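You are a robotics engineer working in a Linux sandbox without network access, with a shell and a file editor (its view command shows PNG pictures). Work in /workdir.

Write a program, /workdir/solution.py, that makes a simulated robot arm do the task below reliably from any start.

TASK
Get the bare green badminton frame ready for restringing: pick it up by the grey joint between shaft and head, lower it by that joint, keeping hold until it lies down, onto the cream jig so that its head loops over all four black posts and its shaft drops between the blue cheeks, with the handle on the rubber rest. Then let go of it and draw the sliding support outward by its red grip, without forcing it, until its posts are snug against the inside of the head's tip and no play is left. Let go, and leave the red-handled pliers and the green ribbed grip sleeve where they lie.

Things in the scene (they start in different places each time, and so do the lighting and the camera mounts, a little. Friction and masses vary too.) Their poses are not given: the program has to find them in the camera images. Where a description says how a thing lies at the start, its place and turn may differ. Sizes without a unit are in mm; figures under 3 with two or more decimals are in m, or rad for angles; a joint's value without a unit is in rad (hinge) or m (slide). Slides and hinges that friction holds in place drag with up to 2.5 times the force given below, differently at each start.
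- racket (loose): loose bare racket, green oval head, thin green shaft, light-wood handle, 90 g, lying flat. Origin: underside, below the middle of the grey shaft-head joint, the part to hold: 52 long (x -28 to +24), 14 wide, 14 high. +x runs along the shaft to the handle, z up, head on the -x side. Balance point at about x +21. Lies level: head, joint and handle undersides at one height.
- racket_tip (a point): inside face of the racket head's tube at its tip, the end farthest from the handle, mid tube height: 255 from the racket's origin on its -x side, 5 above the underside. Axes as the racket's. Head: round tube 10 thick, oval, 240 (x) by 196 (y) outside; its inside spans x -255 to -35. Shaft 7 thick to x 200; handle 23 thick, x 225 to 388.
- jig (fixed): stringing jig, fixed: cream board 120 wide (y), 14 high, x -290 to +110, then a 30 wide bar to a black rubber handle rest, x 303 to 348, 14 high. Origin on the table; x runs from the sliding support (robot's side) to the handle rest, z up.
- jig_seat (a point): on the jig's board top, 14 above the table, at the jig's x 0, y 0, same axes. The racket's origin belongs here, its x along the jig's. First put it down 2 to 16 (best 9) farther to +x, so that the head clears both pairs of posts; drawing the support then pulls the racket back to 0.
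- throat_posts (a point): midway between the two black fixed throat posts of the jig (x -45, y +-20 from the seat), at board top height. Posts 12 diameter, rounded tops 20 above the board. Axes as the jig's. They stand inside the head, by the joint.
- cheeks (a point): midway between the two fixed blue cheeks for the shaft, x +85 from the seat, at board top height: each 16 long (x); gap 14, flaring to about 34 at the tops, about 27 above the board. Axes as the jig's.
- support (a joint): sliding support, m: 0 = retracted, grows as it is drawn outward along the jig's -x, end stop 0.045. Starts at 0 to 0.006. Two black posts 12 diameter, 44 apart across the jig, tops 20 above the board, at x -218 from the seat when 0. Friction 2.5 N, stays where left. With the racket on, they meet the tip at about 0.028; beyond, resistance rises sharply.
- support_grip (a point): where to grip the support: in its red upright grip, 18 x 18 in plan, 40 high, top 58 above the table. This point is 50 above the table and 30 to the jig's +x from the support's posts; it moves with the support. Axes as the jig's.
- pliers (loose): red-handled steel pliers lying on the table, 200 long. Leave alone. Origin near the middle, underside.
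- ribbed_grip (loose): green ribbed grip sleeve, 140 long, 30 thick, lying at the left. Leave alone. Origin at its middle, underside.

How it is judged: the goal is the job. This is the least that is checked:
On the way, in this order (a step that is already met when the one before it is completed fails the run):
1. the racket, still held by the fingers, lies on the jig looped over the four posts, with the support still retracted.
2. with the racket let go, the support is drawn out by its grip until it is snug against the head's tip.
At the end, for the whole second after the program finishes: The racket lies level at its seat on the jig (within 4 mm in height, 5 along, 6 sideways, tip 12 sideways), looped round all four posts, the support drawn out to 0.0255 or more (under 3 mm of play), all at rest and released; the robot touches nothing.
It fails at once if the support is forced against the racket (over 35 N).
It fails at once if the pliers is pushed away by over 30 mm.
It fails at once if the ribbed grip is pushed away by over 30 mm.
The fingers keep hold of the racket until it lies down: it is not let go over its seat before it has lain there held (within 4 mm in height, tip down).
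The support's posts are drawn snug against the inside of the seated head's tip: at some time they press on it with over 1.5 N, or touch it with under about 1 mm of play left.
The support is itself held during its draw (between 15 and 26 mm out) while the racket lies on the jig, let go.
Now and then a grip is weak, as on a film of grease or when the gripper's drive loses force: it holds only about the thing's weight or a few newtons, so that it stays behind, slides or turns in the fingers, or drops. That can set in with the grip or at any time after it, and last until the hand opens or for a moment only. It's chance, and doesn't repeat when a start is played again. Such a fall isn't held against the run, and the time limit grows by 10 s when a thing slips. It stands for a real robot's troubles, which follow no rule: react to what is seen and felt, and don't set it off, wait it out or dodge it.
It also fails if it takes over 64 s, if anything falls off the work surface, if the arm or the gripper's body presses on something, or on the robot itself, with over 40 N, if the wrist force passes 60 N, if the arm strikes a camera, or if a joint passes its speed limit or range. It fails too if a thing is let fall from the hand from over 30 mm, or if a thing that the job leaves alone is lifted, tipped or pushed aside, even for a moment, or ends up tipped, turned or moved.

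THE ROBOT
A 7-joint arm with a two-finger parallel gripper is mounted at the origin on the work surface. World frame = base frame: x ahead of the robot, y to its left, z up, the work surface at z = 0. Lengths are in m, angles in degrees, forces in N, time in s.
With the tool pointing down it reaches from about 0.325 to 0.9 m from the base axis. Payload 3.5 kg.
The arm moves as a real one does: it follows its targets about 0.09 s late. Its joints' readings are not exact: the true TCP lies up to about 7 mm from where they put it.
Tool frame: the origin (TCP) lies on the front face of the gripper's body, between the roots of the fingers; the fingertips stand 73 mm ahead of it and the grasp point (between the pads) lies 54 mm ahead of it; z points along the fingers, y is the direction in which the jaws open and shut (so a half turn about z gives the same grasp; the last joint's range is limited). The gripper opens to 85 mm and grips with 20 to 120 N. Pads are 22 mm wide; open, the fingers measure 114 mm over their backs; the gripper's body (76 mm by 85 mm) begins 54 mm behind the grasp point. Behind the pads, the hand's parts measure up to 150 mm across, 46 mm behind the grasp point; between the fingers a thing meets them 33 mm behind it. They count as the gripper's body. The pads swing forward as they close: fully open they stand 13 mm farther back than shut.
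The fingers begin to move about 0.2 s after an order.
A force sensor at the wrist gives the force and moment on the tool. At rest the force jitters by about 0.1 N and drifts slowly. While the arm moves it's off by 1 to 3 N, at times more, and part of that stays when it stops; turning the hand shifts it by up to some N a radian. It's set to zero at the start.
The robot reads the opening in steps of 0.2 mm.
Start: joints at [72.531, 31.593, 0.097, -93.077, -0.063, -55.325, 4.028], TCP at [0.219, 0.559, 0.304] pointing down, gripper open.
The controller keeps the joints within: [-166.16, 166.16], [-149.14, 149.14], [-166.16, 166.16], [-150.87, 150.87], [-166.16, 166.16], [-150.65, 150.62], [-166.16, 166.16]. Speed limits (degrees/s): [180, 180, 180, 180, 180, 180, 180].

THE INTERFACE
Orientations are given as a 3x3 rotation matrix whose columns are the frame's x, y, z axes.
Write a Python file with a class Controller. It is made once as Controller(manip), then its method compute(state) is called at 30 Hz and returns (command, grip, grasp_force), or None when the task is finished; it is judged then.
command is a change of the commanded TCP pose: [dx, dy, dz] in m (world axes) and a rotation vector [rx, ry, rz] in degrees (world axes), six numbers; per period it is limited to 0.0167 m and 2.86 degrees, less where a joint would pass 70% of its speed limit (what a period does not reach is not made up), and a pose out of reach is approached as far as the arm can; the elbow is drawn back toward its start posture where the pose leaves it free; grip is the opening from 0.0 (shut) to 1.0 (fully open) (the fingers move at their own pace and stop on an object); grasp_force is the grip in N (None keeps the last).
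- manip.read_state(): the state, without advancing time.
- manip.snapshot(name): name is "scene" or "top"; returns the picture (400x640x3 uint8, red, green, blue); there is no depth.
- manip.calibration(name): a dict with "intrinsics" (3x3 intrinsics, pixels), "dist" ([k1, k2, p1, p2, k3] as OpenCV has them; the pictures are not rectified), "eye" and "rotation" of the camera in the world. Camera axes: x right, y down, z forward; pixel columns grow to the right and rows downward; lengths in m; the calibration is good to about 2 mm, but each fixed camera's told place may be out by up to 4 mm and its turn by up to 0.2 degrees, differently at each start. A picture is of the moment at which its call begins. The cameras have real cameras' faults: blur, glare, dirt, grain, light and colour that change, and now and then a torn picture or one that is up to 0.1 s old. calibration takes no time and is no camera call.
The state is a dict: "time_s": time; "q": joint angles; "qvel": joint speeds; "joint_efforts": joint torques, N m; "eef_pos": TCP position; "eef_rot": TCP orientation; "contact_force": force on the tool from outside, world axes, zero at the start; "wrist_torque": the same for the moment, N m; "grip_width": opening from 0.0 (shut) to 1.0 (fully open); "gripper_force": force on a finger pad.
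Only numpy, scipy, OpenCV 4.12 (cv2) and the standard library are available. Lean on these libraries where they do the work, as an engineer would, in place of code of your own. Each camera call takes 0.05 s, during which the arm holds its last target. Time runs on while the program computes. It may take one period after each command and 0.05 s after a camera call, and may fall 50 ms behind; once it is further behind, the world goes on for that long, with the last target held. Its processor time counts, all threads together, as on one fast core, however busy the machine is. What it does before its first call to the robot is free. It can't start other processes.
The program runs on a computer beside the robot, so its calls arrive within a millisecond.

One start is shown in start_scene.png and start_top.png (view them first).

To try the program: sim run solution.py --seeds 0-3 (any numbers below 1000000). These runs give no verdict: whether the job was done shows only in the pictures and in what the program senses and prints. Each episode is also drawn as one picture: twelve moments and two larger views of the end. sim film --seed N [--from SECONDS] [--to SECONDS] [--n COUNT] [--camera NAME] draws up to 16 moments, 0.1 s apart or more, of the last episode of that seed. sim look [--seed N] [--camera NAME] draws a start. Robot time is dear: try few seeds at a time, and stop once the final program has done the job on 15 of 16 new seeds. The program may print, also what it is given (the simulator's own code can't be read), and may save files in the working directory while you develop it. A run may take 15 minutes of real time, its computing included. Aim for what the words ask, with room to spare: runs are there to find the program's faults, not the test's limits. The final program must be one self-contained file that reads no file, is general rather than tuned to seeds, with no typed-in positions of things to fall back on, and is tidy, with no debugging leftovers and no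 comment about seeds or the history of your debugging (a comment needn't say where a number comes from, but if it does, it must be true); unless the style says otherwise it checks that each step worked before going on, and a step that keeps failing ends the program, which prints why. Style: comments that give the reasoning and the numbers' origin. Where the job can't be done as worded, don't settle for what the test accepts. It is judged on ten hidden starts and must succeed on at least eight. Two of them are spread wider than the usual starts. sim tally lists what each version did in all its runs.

View /workdir/start_scene.png

View /workdir/start_top.png

```bash
cd /workdir; ls -la; sim --help; sim run --help; sim look --help; sim film --help; nproc; python3 -V
```

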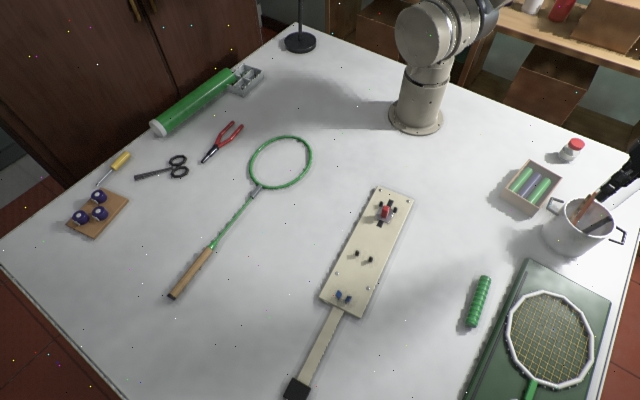

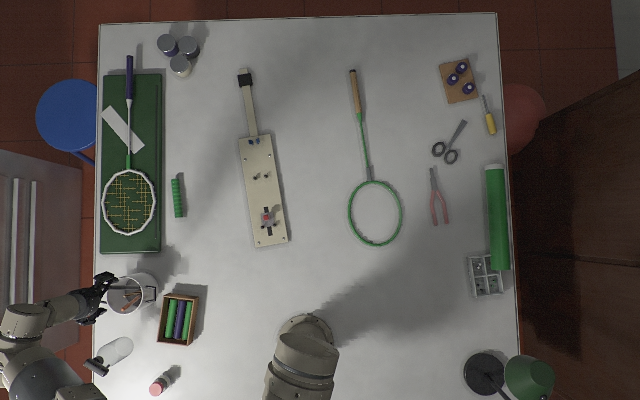

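```text
total 672
drwxr-xr-x  3 agent agent   4096 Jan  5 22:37 .
drwxr-xr-x 23 root  root    4096 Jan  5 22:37 ..
drwxr-xr-x  2 agent agent   4096 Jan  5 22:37 pics
-rw-r--r--  1 agent agent 322926 Jan  1  1970 start_scene.png
-rw-r--r--  1 agent agent 351860 Jan  1  1970 start_top.png
usage: sim [-h] {run,look,film,tally} ...

positional arguments:
  {run,look,film,tally}

options:
  -h, --help            show this help message and exit
usage: sim run [-h] [--seeds SEEDS] [--film] program

positional arguments:
  program

options:
  -h, --help     show this help message and exit
  --seeds SEEDS
  --film
usage: sim look [-h] [--seed SEED] [--camera CAMERA]

options:
  -h, --help       show this help message and exit
  --seed SEED
  --camera CAMERA
usage: sim film [-h] [--seed SEED] [--from START] [--to STOP] [--n N]
                [--camera CAMERA]

options:
  -h, --help       show this help message and exit
  --seed SEED
  --from START
  --to STOP
  --n N
  --camera CAMERA
4
Python 3.13.15
```

```bash
cd /workdir; mkdir -p data; cat > grab.py <<'E'
import numpy as np, pickle, time, os
class Controller:
    def __init__(s, m):
        s.m=m
    def compute(s, st):
        d={'st':st}
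        for c in ('top','scene'):
            d[c]=[s.m.snapshot(c) for _ in range(6)]
            d[c+'_cal']=s.m.calibration(c)
        n=len(os.listdir('/workdir/data'))
        fn='/workdir/data/g_%08d.pkl'%(int(abs(d['top_cal']['eye'][0])*1e8)%10**8)
        pickle.dump(d,open(fn,'wb'))
        print(fn); print(st); print(d['top_cal'],d['scene_cal'])
        return None
E
time sim run grab.py --seeds 0-3; ls data pics; sim look --seed 5; sim tally
```

```text
seed 0: ran (1.9 s)
  peaks (forces smoothed over 0.04 s; joint_speed as a share of its limit): {'wrist_N': 0.16, 'joint_speed': 0.0}
  printed:
    /workdir/data/g_38224508.pkl
    {'time_s': 0.0, 'q': array([ 7.25271520e+01,  3.15941987e+01,  1.91019964e-01, -9.30808034e+01,
            5.99059553e-03, -5.53209865e+01,  4.02828910e+00]), 'qvel': array([-0.29029239, -0.06806761, -0.23871366,  0.03803105,  0.10312335,
            0.20690512, -0.00786849]), 'joint_efforts': array([-6.17110909e-02, -6.99753246e+01, -5.78071136e+00,  1.88970131e+01,
           -1.24531262e+00, -4.34099201e-02,  6.00374228e-02]), 'eef_pos': array([0.21753099, 0.55928208, 0.30369732]), 'eef_rot': array([[ 3.63607736e-01,  9.31550550e-01, -1.72804813e-03],
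           [ 9.31552151e-01, -3.63607221e-01,  6.14497522e-04],
           [-5.58952729e-05, -1.83320300e-03, -9.99998318e-01]]), 'contact_force': array([0., 0., 0.]), 'wrist_torque': array([-0.00273663, -0.00177016, -0.00411633]), 'gripper_force': 0.0, 'grip_width': 1.0004683840749415}
    {'intrinsics': array([[384.21666667,   0.        , 321.66666667],
           [  0.        , 384.09444444, 199.23888889],
           [  0.        ,   0.        ,   1.        ]]), 'dist': array([ 7.630e-03, -4.988e-02, -9.000e-05, -4.700e-04,  3.309e-02]), 'eye': array([ 0.38224508, -0.06447492,  1.36233412]), 'rotation': array([[-0.00591787, -0.99383381,  0.11072189],
           [-0.99998114,  0.00569984, -0.00228563],
           [ 0.00164044, -0.11073333, -0.9938488 ]])} {'intrinsics': array([[361.48333333,   0.        , 319.04166667],
           [  0.        , 361.06666667, 198.56666667],
           [  0.        ,   0.        ,   1.        ]]), 'dist': array([-0.05472,  0.0615 ,  0.0004 ,  0.00075, -0.02051]), 'eye': array([0.97286859, 0.31532155, 0.92712562]), 'rotation': array([[-0.6318197 ,  0.64137316, -0.43525204],
           [ 0.7750921 ,  0.52713949, -0.34836216],
           [ 0.00600839, -0.55746249, -0.83018038]])}
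seed 1: ran (1.9 s)
  peaks (forces smoothed over 0.04 s; joint_speed as a share of its limit): {'wrist_N': 0.16, 'joint_speed': 0.0}
  printed:
    /workdir/data/g_36632373.pkl
    {'time_s': 0.0, 'q': array([ 7.25273934e+01,  3.15944199e+01,  1.90683305e-01, -9.30810437e+01,
            6.05878916e-03, -5.53203479e+01,  4.02781195e+00]), 'qvel': array([-0.26767777, -0.01063456,  0.05633801,  0.17181804,  0.12253589,
            0.08951758,  0.03643768]), 'joint_efforts': array([-5.29549657e-02, -6.99101707e+01, -5.74938951e+00,  1.89745715e+01,
           -1.18727437e+00, -1.83862628e-02,  5.90172882e-02]), 'eef_pos': array([0.21753134, 0.55928207, 0.30369407]), 'eef_rot': array([[ 3.63601359e-01,  9.31553045e-01, -1.72513638e-03],
           [ 9.31554641e-01, -3.63600840e-01,  6.16818293e-04],
           [-5.26620771e-05, -1.83133477e-03, -9.99998322e-01]]), 'contact_force': array([0., 0., 0.]), 'wrist_torque': array([ 0.00406204, -0.00929375,  0.00274965]), 'gripper_force': 0.0, 'grip_width': 1.0004683840749415}
    {'intrinsics': array([[384.21666667,   0.        , 321.66666667],
           [  0.        , 384.09444444, 199.23888889],
           [  0.        ,   0.        ,   1.        ]]), 'dist': array([ 7.630e-03, -4.988e-02, -9.000e-05, -4.700e-04,  3.309e-02]), 'eye': array([ 0.36632374, -0.05497601,  1.38563385]), 'rotation': array([[-0.02047085, -0.99285596,  0.11754994],
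           [-0.9997897 ,  0.02047334, -0.00118651],
           [-0.0012286 , -0.11754951, -0.99306626]])} {'intrinsics': array([[361.48333333,   0.        , 319.04166667],
           [  0.        , 361.06666667, 198.56666667],
           [  0.        ,   0.        ,   1.        ]]), 'dist': array([-0.05472,  0.0615 ,  0.0004 ,  0.00075, -0.02051]), 'eye': array([0.97520525, 0.29106712, 0.89222503]), 'rotation': array([[-0.59541479,  0.66362284, -0.45286417],
           [ 0.80340807,  0.49467226, -0.33141338],
           [ 0.00408585, -0.56116316, -0.82769512]])}
seed 2: ran (1.9 s)
  peaks (forces smoothed over 0.04 s; joint_speed as a share of its limit): {'wrist_N': 0.16, 'joint_speed': 0.0}
  printed:
    /workdir/data/g_37583722.pkl
    {'time_s': 0.0, 'q': array([ 7.25277183e+01,  3.15944282e+01,  1.90838566e-01, -9.30808259e+01,
            5.79614754e-03, -5.53201543e+01,  4.02797283e+00]), 'qvel': array([-0.03923916,  0.05106863, -0.01795733, -0.07471314,  0.10344494,
            0.01060838, -0.01136686]), 'joint_efforts': array([-6.28864920e-02, -6.99699746e+01, -5.84676714e+00,  1.88963024e+01,
           -1.22746302e+00, -3.89880185e-02, -1.04368070e-02]), 'eef_pos': array([0.21752872, 0.55928656, 0.30369523]), 'eef_rot': array([[ 3.63594124e-01,  9.31555877e-01, -1.72080312e-03],
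           [ 9.31557465e-01, -3.63593594e-01,  6.22827284e-04],
           [-4.54745751e-05, -1.82948334e-03, -9.99998325e-01]]), 'contact_force': array([0., 0., 0.]), 'wrist_torque': array([ 0.00102301,  0.00533711, -0.00290679]), 'gripper_force': 0.0, 'grip_width': 1.0004683840749415}
    {'intrinsics': array([[384.21666667,   0.        , 321.66666667],
           [  0.        , 384.09444444, 199.23888889],
           [  0.        ,   0.        ,   1.        ]]), 'dist': array([ 7.630e-03, -4.988e-02, -9.000e-05, -4.700e-04,  3.309e-02]), 'eye': array([ 0.37583723, -0.03754504,  1.39027843]), 'rotation': array([[ 0.01244214, -0.99345381,  0.11355489],
           [-0.99963948, -0.01506038, -0.02222829],
           [ 0.02379296, -0.11323739, -0.99328304]])} {'intrinsics': array([[361.48333333,   0.        , 319.04166667],
           [  0.        , 361.06666667, 198.56666667],
           [  0.        ,   0.        ,   1.        ]]), 'dist': array([-0.05472,  0.0615 ,  0.0004 ,  0.00075, -0.02051]), 'eye': array([0.99221917, 0.32125404, 0.91395665]), 'rotation': array([[-0.62564497,  0.64463118, -0.43933929],
           [ 0.77997881,  0.50666133, -0.36732459],
           [-0.01419265, -0.57249011, -0.81978878]])}
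seed 3: ran (1.9 s)
  peaks (forces smoothed over 0.04 s; joint_speed as a share of its limit): {'wrist_N': 0.16, 'joint_speed': 0.0}
  printed:
    /workdir/data/g_39015116.pkl
    {'time_s': 0.0, 'q': array([ 7.25274842e+01,  3.15943847e+01,  1.90597454e-01, -9.30808534e+01,
            6.38369316e-03, -5.53204751e+01,  4.02804895e+00]), 'qvel': array([-0.11996394,  0.0815905 , -0.14115486, -0.03870592,  0.02852042,
           -0.12196693, -0.03153431]), 'joint_efforts': array([ 3.26168609e-03, -6.99421517e+01, -5.81275102e+00,  1.88368004e+01,
           -1.22915690e+00, -1.17106755e-03,  7.26151830e-02]), 'eef_pos': array([0.21753022, 0.55928316, 0.30369534]), 'eef_rot': array([[ 3.63607932e-01,  9.31550474e-01, -1.72832759e-03],
           [ 9.31552075e-01, -3.63607408e-01,  6.19607674e-04],
           [-5.12368928e-05, -1.83532142e-03, -9.99998314e-01]]), 'contact_force': array([0., 0., 0.]), 'wrist_torque': array([-0.00270346, -0.0037583 , -0.00574709]), 'gripper_force': 0.0, 'grip_width': 1.0004683840749415}
    {'intrinsics': array([[384.21666667,   0.        , 321.66666667],
           [  0.        , 384.09444444, 199.23888889],
           [  0.        ,   0.        ,   1.        ]]), 'dist': array([ 7.630e-03, -4.988e-02, -9.000e-05, -4.700e-04,  3.309e-02]), 'eye': array([ 0.39015116, -0.05366833,  1.38938867]), 'rotation': array([[ 0.02327312, -0.99581364,  0.08839435],
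           [-0.99970109, -0.02251895,  0.00951961],
           [-0.00748921, -0.08858948, -0.99604007]])} {'intrinsics': array([[361.48333333,   0.        , 319.04166667],
           [  0.        , 361.06666667, 198.56666667],
           [  0.        ,   0.        ,   1.        ]]), 'dist': array([-0.05472,  0.0615 ,  0.0004 ,  0.00075, -0.02051]), 'eye': array([0.99139087, 0.3039746 , 0.91600791]), 'rotation': array([[-0.61802361,  0.65118372, -0.44046177],
           [ 0.78614408,  0.50839228, -0.35144669],
           [-0.004929  , -0.56346876, -0.82612266]])}
4 run
data:
g_36632373.pkl
g_37583722.pkl
g_38224508.pkl
g_39015116.pkl

pics:
picture: /workdir/pics/look_1.png
version 1, grab.py: 4 runs, on seeds 0-3; peak wrist force 0 N, highest fall 0 mm, largest shift of a thing to be left alone 0 mm
The program as it stands hasn't run.

real	0m7.398s
user	0m0.012s
sys	0m0.008s
```

```bash
cd /workdir; cat > v.py <<'E'
import pickle,glob,numpy as np,cv2
def proj(cal,P):
    P=np.asarray(P,float); sh=P.shape[:-1]
    c=(P.reshape(-1,3)-cal['eye'])@cal['rotation']
    x=c[:,0]/c[:,2];y=c[:,1]/c[:,2];k1,k2,p1,p2,k3=cal['dist'];r=x*x+y*y
    f=1+r*(k1+r*(k2+r*k3));K=cal['intrinsics']
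    return np.stack([K[0,0]*(x*f+2*p1*x*y+p2*(r+2*x*x))+K[0,2],K[1,1]*(y*f+p1*(r+2*y*y)+2*p2*x*y)+K[1,2]],-1).reshape(sh+(2,))
def ortho(im,cal,z,x0=.15,x1=1.05,y0=-.5,y1=.3,s=.001):
    X,Y=np.meshgrid(np.arange(x1,x0,-s),np.arange(y1,y0,-s),indexing='ij')
    uv=proj(cal,np.stack([X,Y,X*0+z],-1)).astype(np.float32)
    return cv2.remap(im,uv[...,0],uv[...,1],cv2.INTER_CUBIC)
if __name__=='__main__':
  fs=sorted(glob.glob('data/g_*.pkl'))
  d=pickle.load(open(fs[2],'rb'))
  cv2.imwrite('a.png',np.hstack([ortho(np.median(d[c],0).astype(np.uint8),d[c+'_cal'],.014) for c in('top','scene')])[...,::-1])
  cv2.imwrite('b.png',np.vstack([np.hstack([pickle.load(open(f,'rb'))[c][0] for c in('top','scene')]) for f in fs])[...,::-1])
E
python3 v.py
```

View /workdir/a.png

View /workdir/b.png

View /workdir/pics/look_1.png

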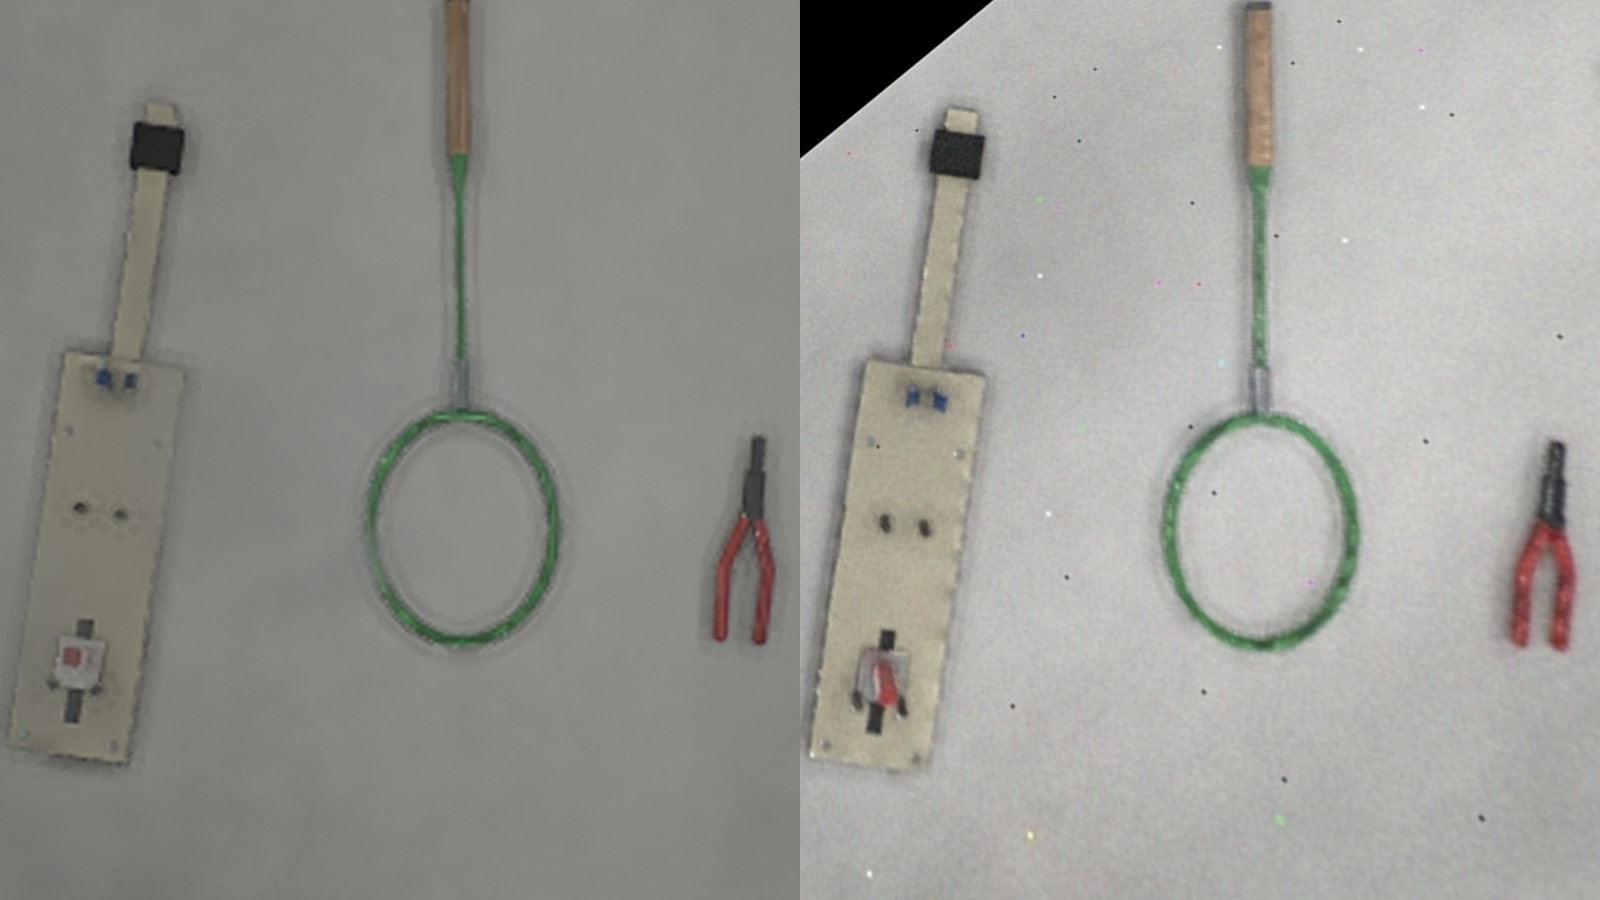

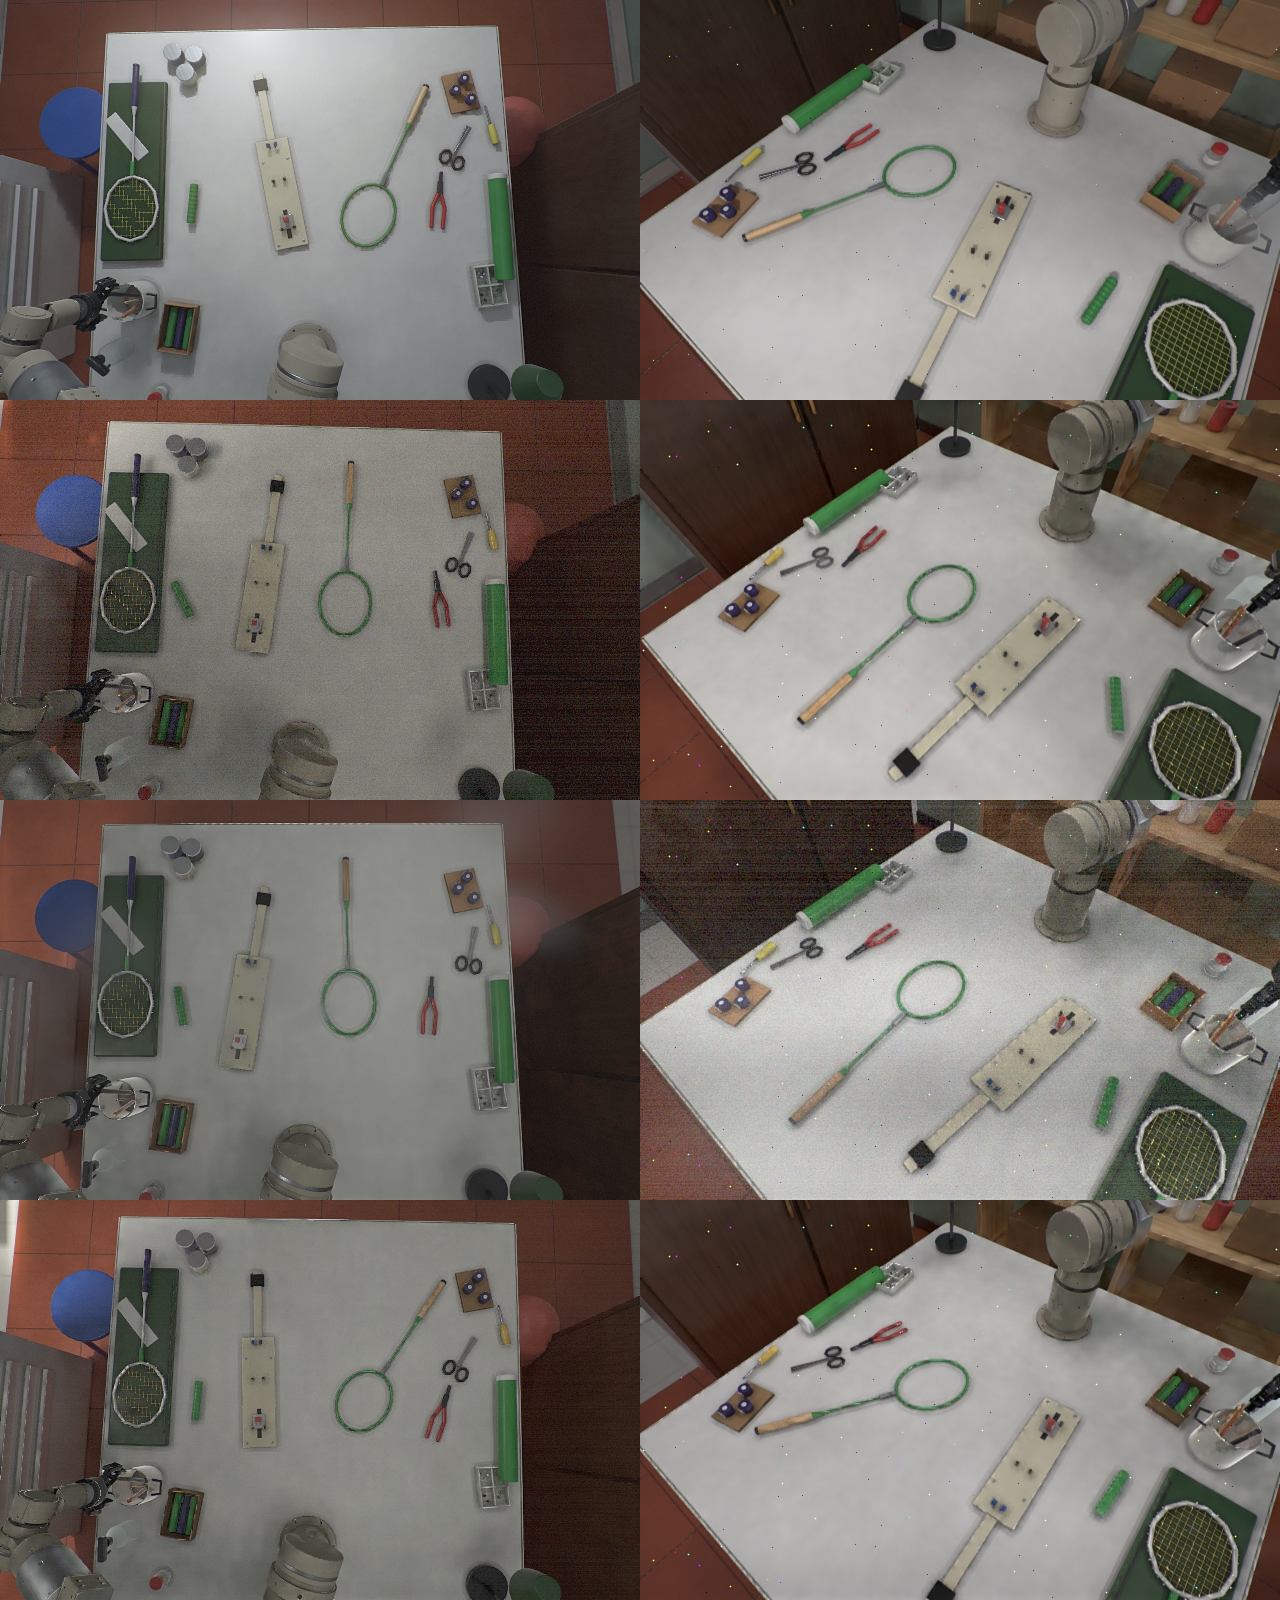

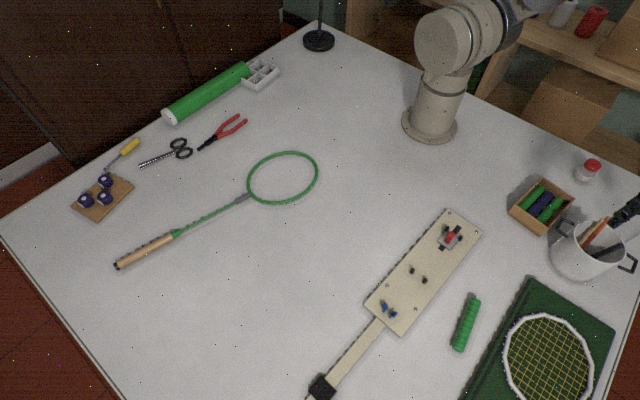

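```bash
cd /workdir; sim run grab.py --seeds 4-15 | grep -E "^seed|pkl"; python3 - <<'E'
from v import *
fs=sorted(glob.glob('data/g_*.pkl'))
for c in ('top','scene'):
  ims=[]
  for f in fs:
    d=pickle.load(open(f,'rb'))
    ims.append(ortho(d[c][0],d[c+'_cal'],.01,.15,1.15,-.65,.45,.0025))
  cv2.imwrite(c+'.png',np.vstack([np.hstack(ims[i:i+4]) for i in range(0,16,4)])[...,::-1])
E
```

View /workdir/top.png

View /workdir/scene.png

```text
seed 4: ran (1.9 s)
    /workdir/data/g_36846172.pkl
seed 5: ran (1.9 s)
    /workdir/data/g_37705487.pkl
seed 6: ran (1.9 s)
    /workdir/data/g_40481351.pkl
seed 7: ran (1.9 s)
    /workdir/data/g_36592183.pkl
seed 8: ran (1.9 s)
    /workdir/data/g_39664567.pkl
seed 9: ran (1.9 s)
    /workdir/data/g_37527389.pkl
seed 10: ran (1.9 s)
    /workdir/data/g_40290127.pkl
seed 11: ran (1.9 s)
    /workdir/data/g_37422643.pkl
seed 12: ran (1.9 s)
    /workdir/data/g_38570734.pkl
seed 13: ran (1.9 s)
    /workdir/data/g_40125995.pkl
seed 14: ran (1.9 s)
    /workdir/data/g_39762242.pkl
seed 15: ran (1.9 s)
    /workdir/data/g_37249532.pkl
```

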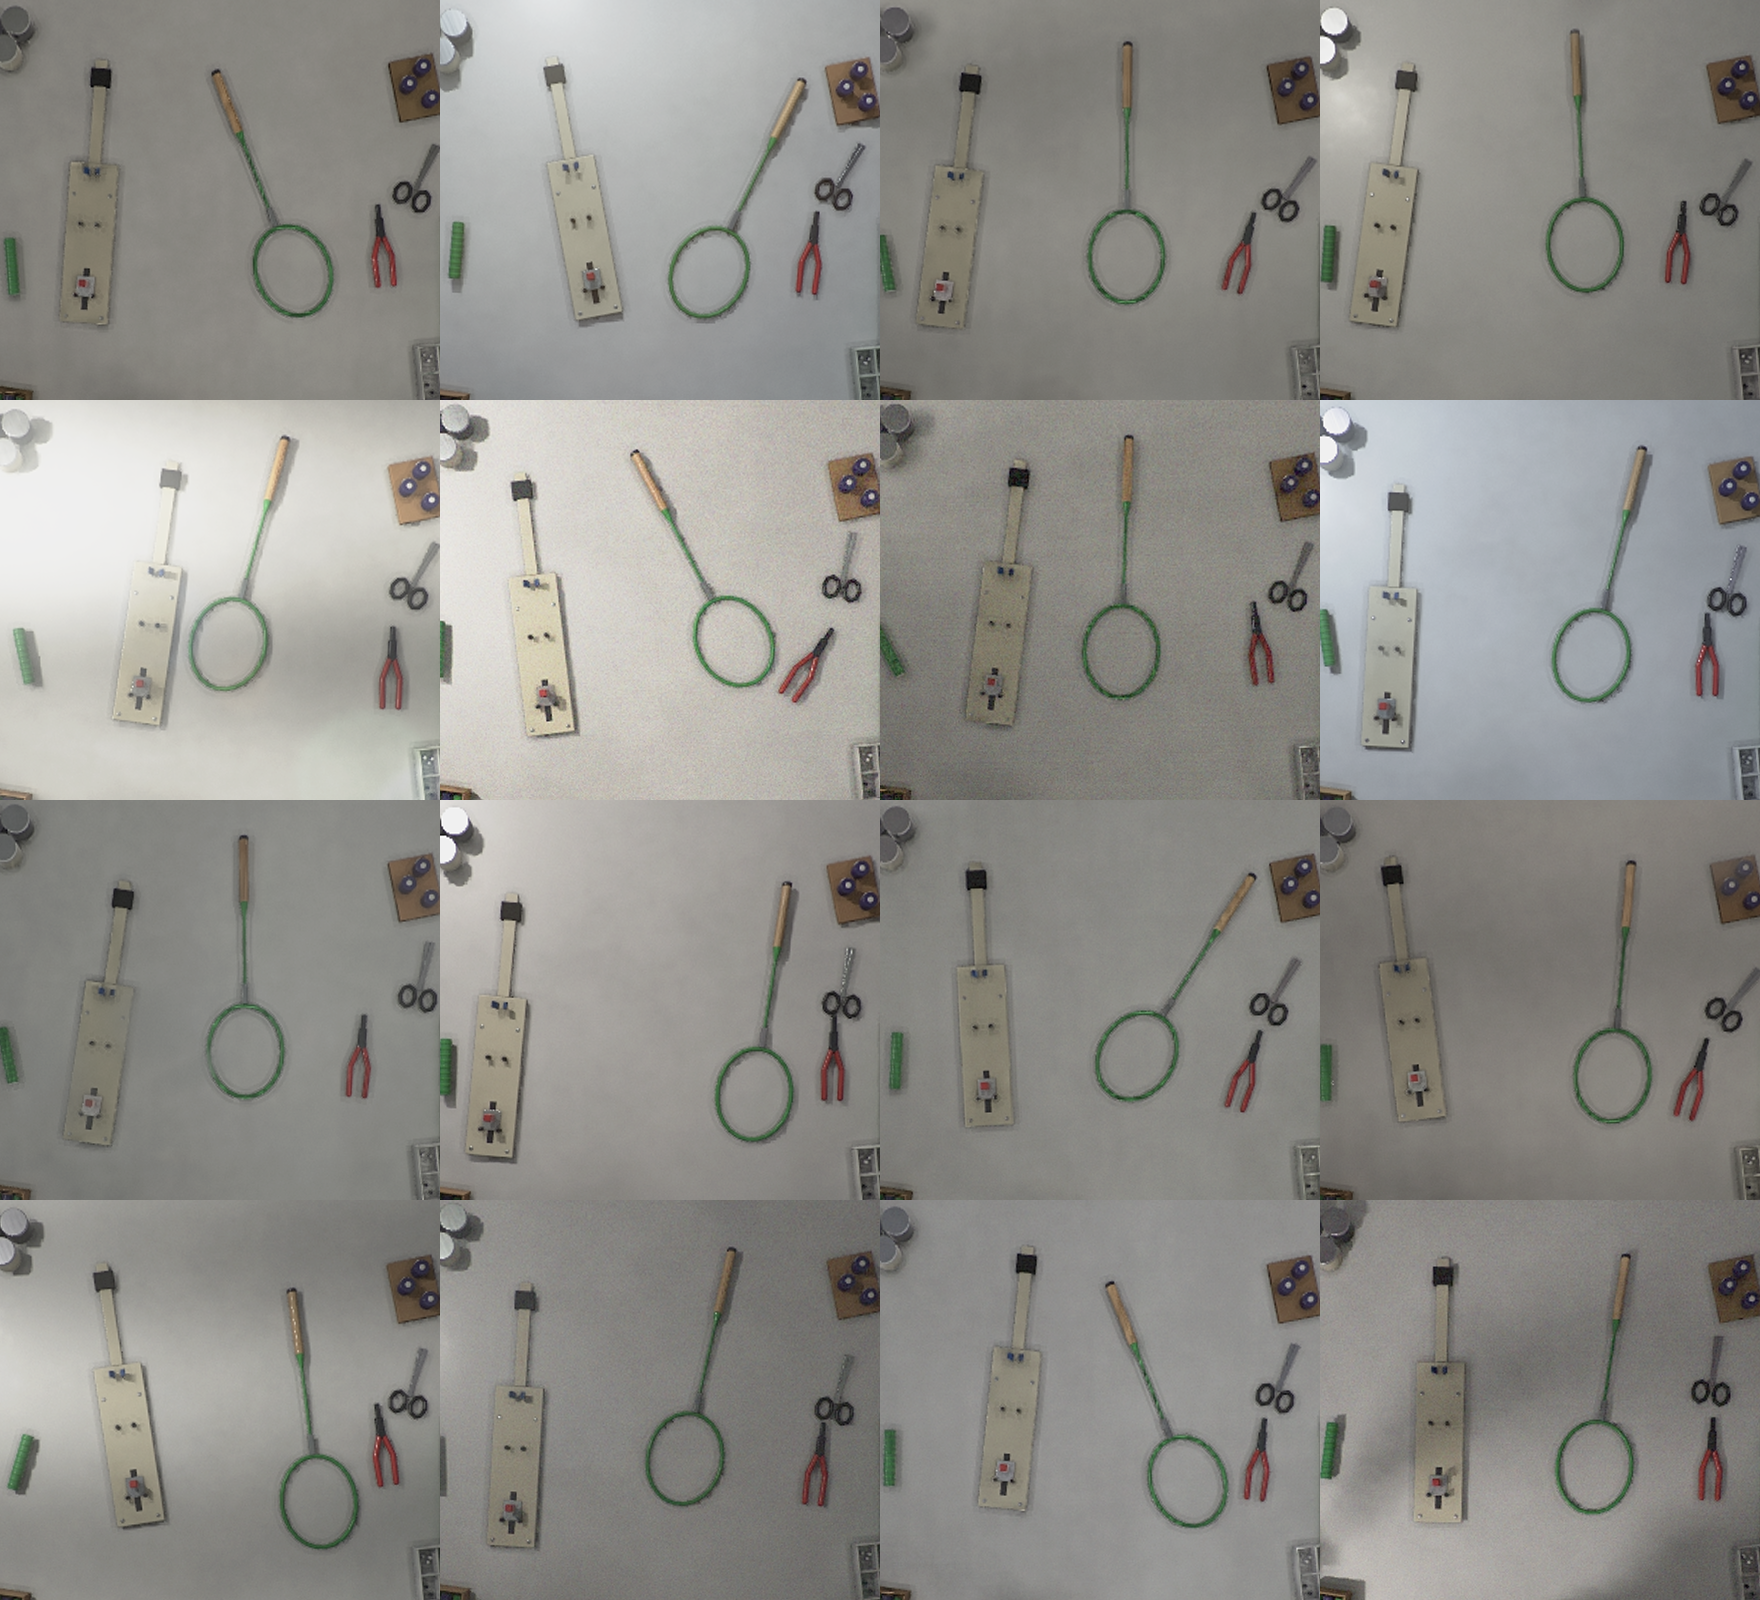

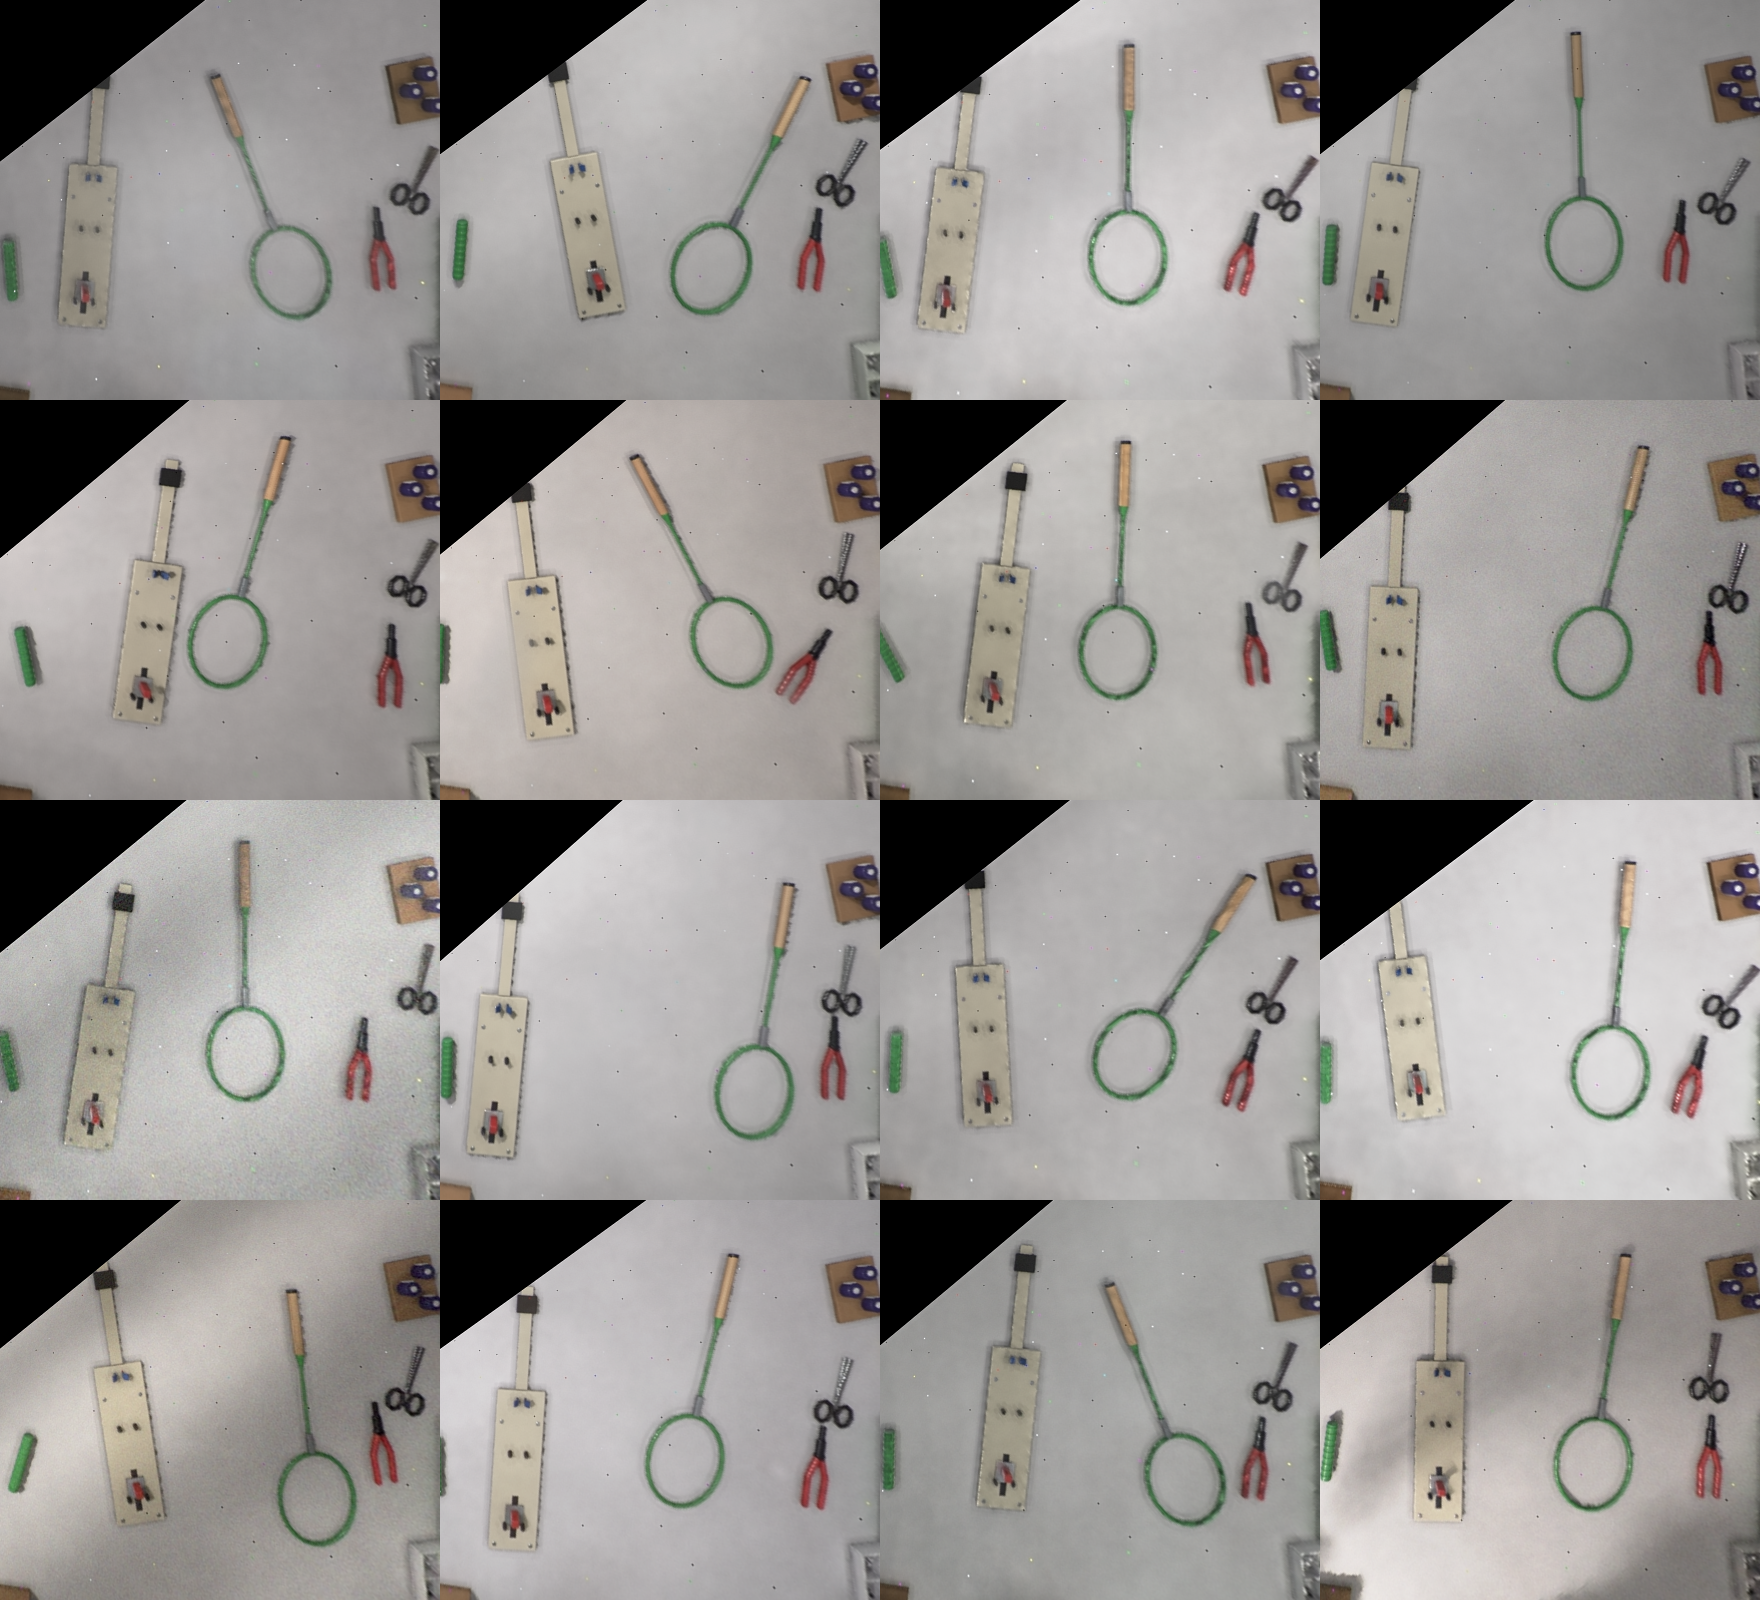

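```bash
cd /workdir; python3 - <<'E'
from v import *
fs=sorted(glob.glob('data/g_*.pkl'))
rows=[]
for i in (4,6,8,0):
  d=pickle.load(open(fs[i],'rb')); r=[]
  for c in ('top','scene'):
    im=np.median(d[c][:5],0).astype(np.float32)
    L=np.log(im+10)
    g=L[...,1]-(L[...,0]+L[...,2])/2; y=(L[...,0]+L[...,1])/2-L[...,2]; gr=L[...,1]-L[...,0]
    for m,k in((gr,250),(y,500)):
      o=ortho(m,d[c+'_cal'],.01,.25,1.1,-.5,.35,.002)
      r.append(np.clip(100+k*(o-np.median(o)),0,255))
  rows.append(np.hstack(r))
cv2.imwrite('a.png',np.vstack(rows).astype(np.uint8))
for f in fs:
  d=pickle.load(open(f,'rb'))
  for c in ('top','scene'):
    a=np.array(d[c],np.float32); m=np.median(a,0)
    print(c,np.round([np.abs(x-m).mean() for x in a],1),np.round([cv2.phaseCorrelate(m.mean(2),x.mean(2))[0] for x in a],2).ravel(),end=' ')
  print()
E
```

View /workdir/a.png

```text
top [0.9 1.  0.9 0.9 1.  0.9] [ 0.    0.   -0.   -0.01 -0.    0.01  0.   -0.    0.   -0.    0.    0.  ] scene [0.6 0.9 0.7 0.7 0.9 0.6] [ 0.   -0.   -0.    0.    0.    0.   -0.   -0.   -0.01 -0.   -0.    0.01] 
top [0.8 0.8 0.8 0.8 0.8 0.8] [ 0.   -0.01  0.    0.   -0.    0.01 -0.    0.   -0.    0.    0.01  0.  ] scene [1.2 2.9 1.7 1.7 3.  1.2] [ 0.    0.01  0.   -0.    0.   -0.   -0.    0.    0.    0.    0.    0.  ] 
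top [1.5 3.3 2.1 2.1 3.4 1.5] [ 0.   -0.    0.   -0.01 -0.    0.    0.    0.   -0.   -0.    0.   -0.  ] scene [2.3 5.9 3.3 3.3 6.2 2.2] [-0.    0.    0.01 -0.    0.    0.    0.    0.   -0.   -0.    0.    0.  ] 
top [1. 1. 1. 1. 1. 1.] [ 0.    0.   -0.   -0.   -0.    0.    0.01 -0.    0.   -0.01  0.   -0.  ] scene [0.9 2.1 1.2 1.2 2.1 0.9] [-0.    0.   -0.   -0.   -0.   -0.   -0.    0.   -0.    0.   -0.   -0.01] 
top [ 5.9 15.8  9.1  8.9 16.4  5.9] [ 0.   -0.    0.01 -0.    0.   -0.    0.01 -0.    0.01 -0.01  0.   -0.  ] scene [0.5 0.5 0.5 0.5 0.5 0.5] [-0.   -0.   -0.   -0.    0.    0.01 -0.    0.    0.    0.    0.   -0.  ] 
top [4.3 4.3 4.3 4.3 4.3 4.3] [-0.02 -0.   -0.02 -0.01 -0.01  0.01  0.    0.01  0.01  0.    0.    0.01] scene [0.7 0.7 0.7 0.7 0.7 0.7] [-0.   -0.    0.   -0.    0.   -0.   -0.01 -0.   -0.    0.    0.   -0.  ] 
top [4.4 4.6 4.5 4.4 4.6 4.4] [-0.01 -0.01  0.01  0.    0.    0.01 -0.    0.01 -0.01 -0.    0.01 -0.01] scene [0.9 2.2 1.3 1.3 2.2 1. ] [-0.    0.   -0.    0.   -0.   -0.01 -0.   -0.    0.    0.    0.   -0.01] 
top [0.7 0.7 0.7 0.8 0.7 0.7] [ 0.   -0.    0.   -0.   -0.   -0.   -0.01  0.01 -0.   -0.    0.   -0.  ] scene [2.7 3.  2.7 2.7 2.9 2.6] [-0.   -0.03  0.    0.    0.    0.02 -0.01 -0.   -0.01  0.02  0.    0.  ] 
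top [0.8 0.8 0.8 0.8 0.8 0.8] [ 0.   -0.01  0.01 -0.    0.    0.01  0.01  0.01 -0.   -0.    0.   -0.  ] scene [ 5.9 10.7  7.2  7.3 11.3  5.7] [-0.02 -0.01  0.01 -0.   -0.    0.01  0.   -0.    0.01  0.01 -0.01 -0.01] 
top [1.1 1.1 1.1 1.1 1.1 1.1] [ 0.   -0.    0.01  0.    0.   -0.   -0.   -0.   -0.    0.    0.   -0.  ] scene [0.6 1.  0.7 0.7 1.1 0.6] [ 0.    0.   -0.   -0.    0.   -0.    0.   -0.   -0.   -0.   -0.    0.01] 
top [1.5 1.5 1.5 1.5 1.5 1.5] [ 0.   -0.   -0.   -0.    0.01  0.01 -0.    0.01 -0.01 -0.01 -0.01  0.01] scene [1.  2.5 1.5 1.5 2.5 1. ] [ 0.    0.   -0.    0.    0.   -0.    0.    0.01 -0.    0.   -0.   -0.  ] 
top [2.1 4.6 2.8 2.8 4.5 2.1] [ 0.01 -0.    0.    0.    0.    0.01 -0.01  0.   -0.01 -0.01 -0.    0.  ] scene [0.4 0.4 0.4 0.4 0.4 0.4] [ 0.  0. -0. -0. -0. -0.  0.  0.  0.  0. -0. -0.] 
top [ 4.2 10.6  6.3  6.1 11.   4.2] [-0.01  0.    0.01  0.   -0.    0.    0.    0.01 -0.   -0.01 -0.   -0.01] scene [ 6.1 15.4  8.4  8.6 15.4  6. ] [-0.   -0.    0.01  0.   -0.   -0.01  0.    0.    0.01  0.   -0.   -0.01] 
top [2.6 2.6 2.6 2.6 2.6 2.6] [ 0.01 -0.    0.01  0.   -0.    0.    0.    0.01 -0.01 -0.02  0.    0.01] scene [0.7 0.7 0.7 0.7 0.7 0.7] [ 0.  0. -0. -0. -0. -0. -0.  0.  0.  0.  0. -0.] 
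top [1.5 1.5 1.5 1.5 1.5 1.5] [ 0.   -0.   -0.   -0.    0.    0.01  0.01  0.   -0.   -0.01  0.   -0.01] scene [0.8 0.9 0.9 0.8 0.9 0.9] [-0.   -0.    0.    0.    0.    0.01  0.   -0.   -0.    0.   -0.    0.  ] 
top [3.3 4.1 3.5 3.5 4.2 3.3] [-0.   -0.01 -0.   -0.    0.01  0.   -0.01  0.   -0.01 -0.    0.   -0.01] scene [1.5 1.5 1.5 1.5 1.5 1.5] [ 0.   -0.    0.   -0.    0.   -0.   -0.   -0.    0.   -0.   -0.01  0.01]
```

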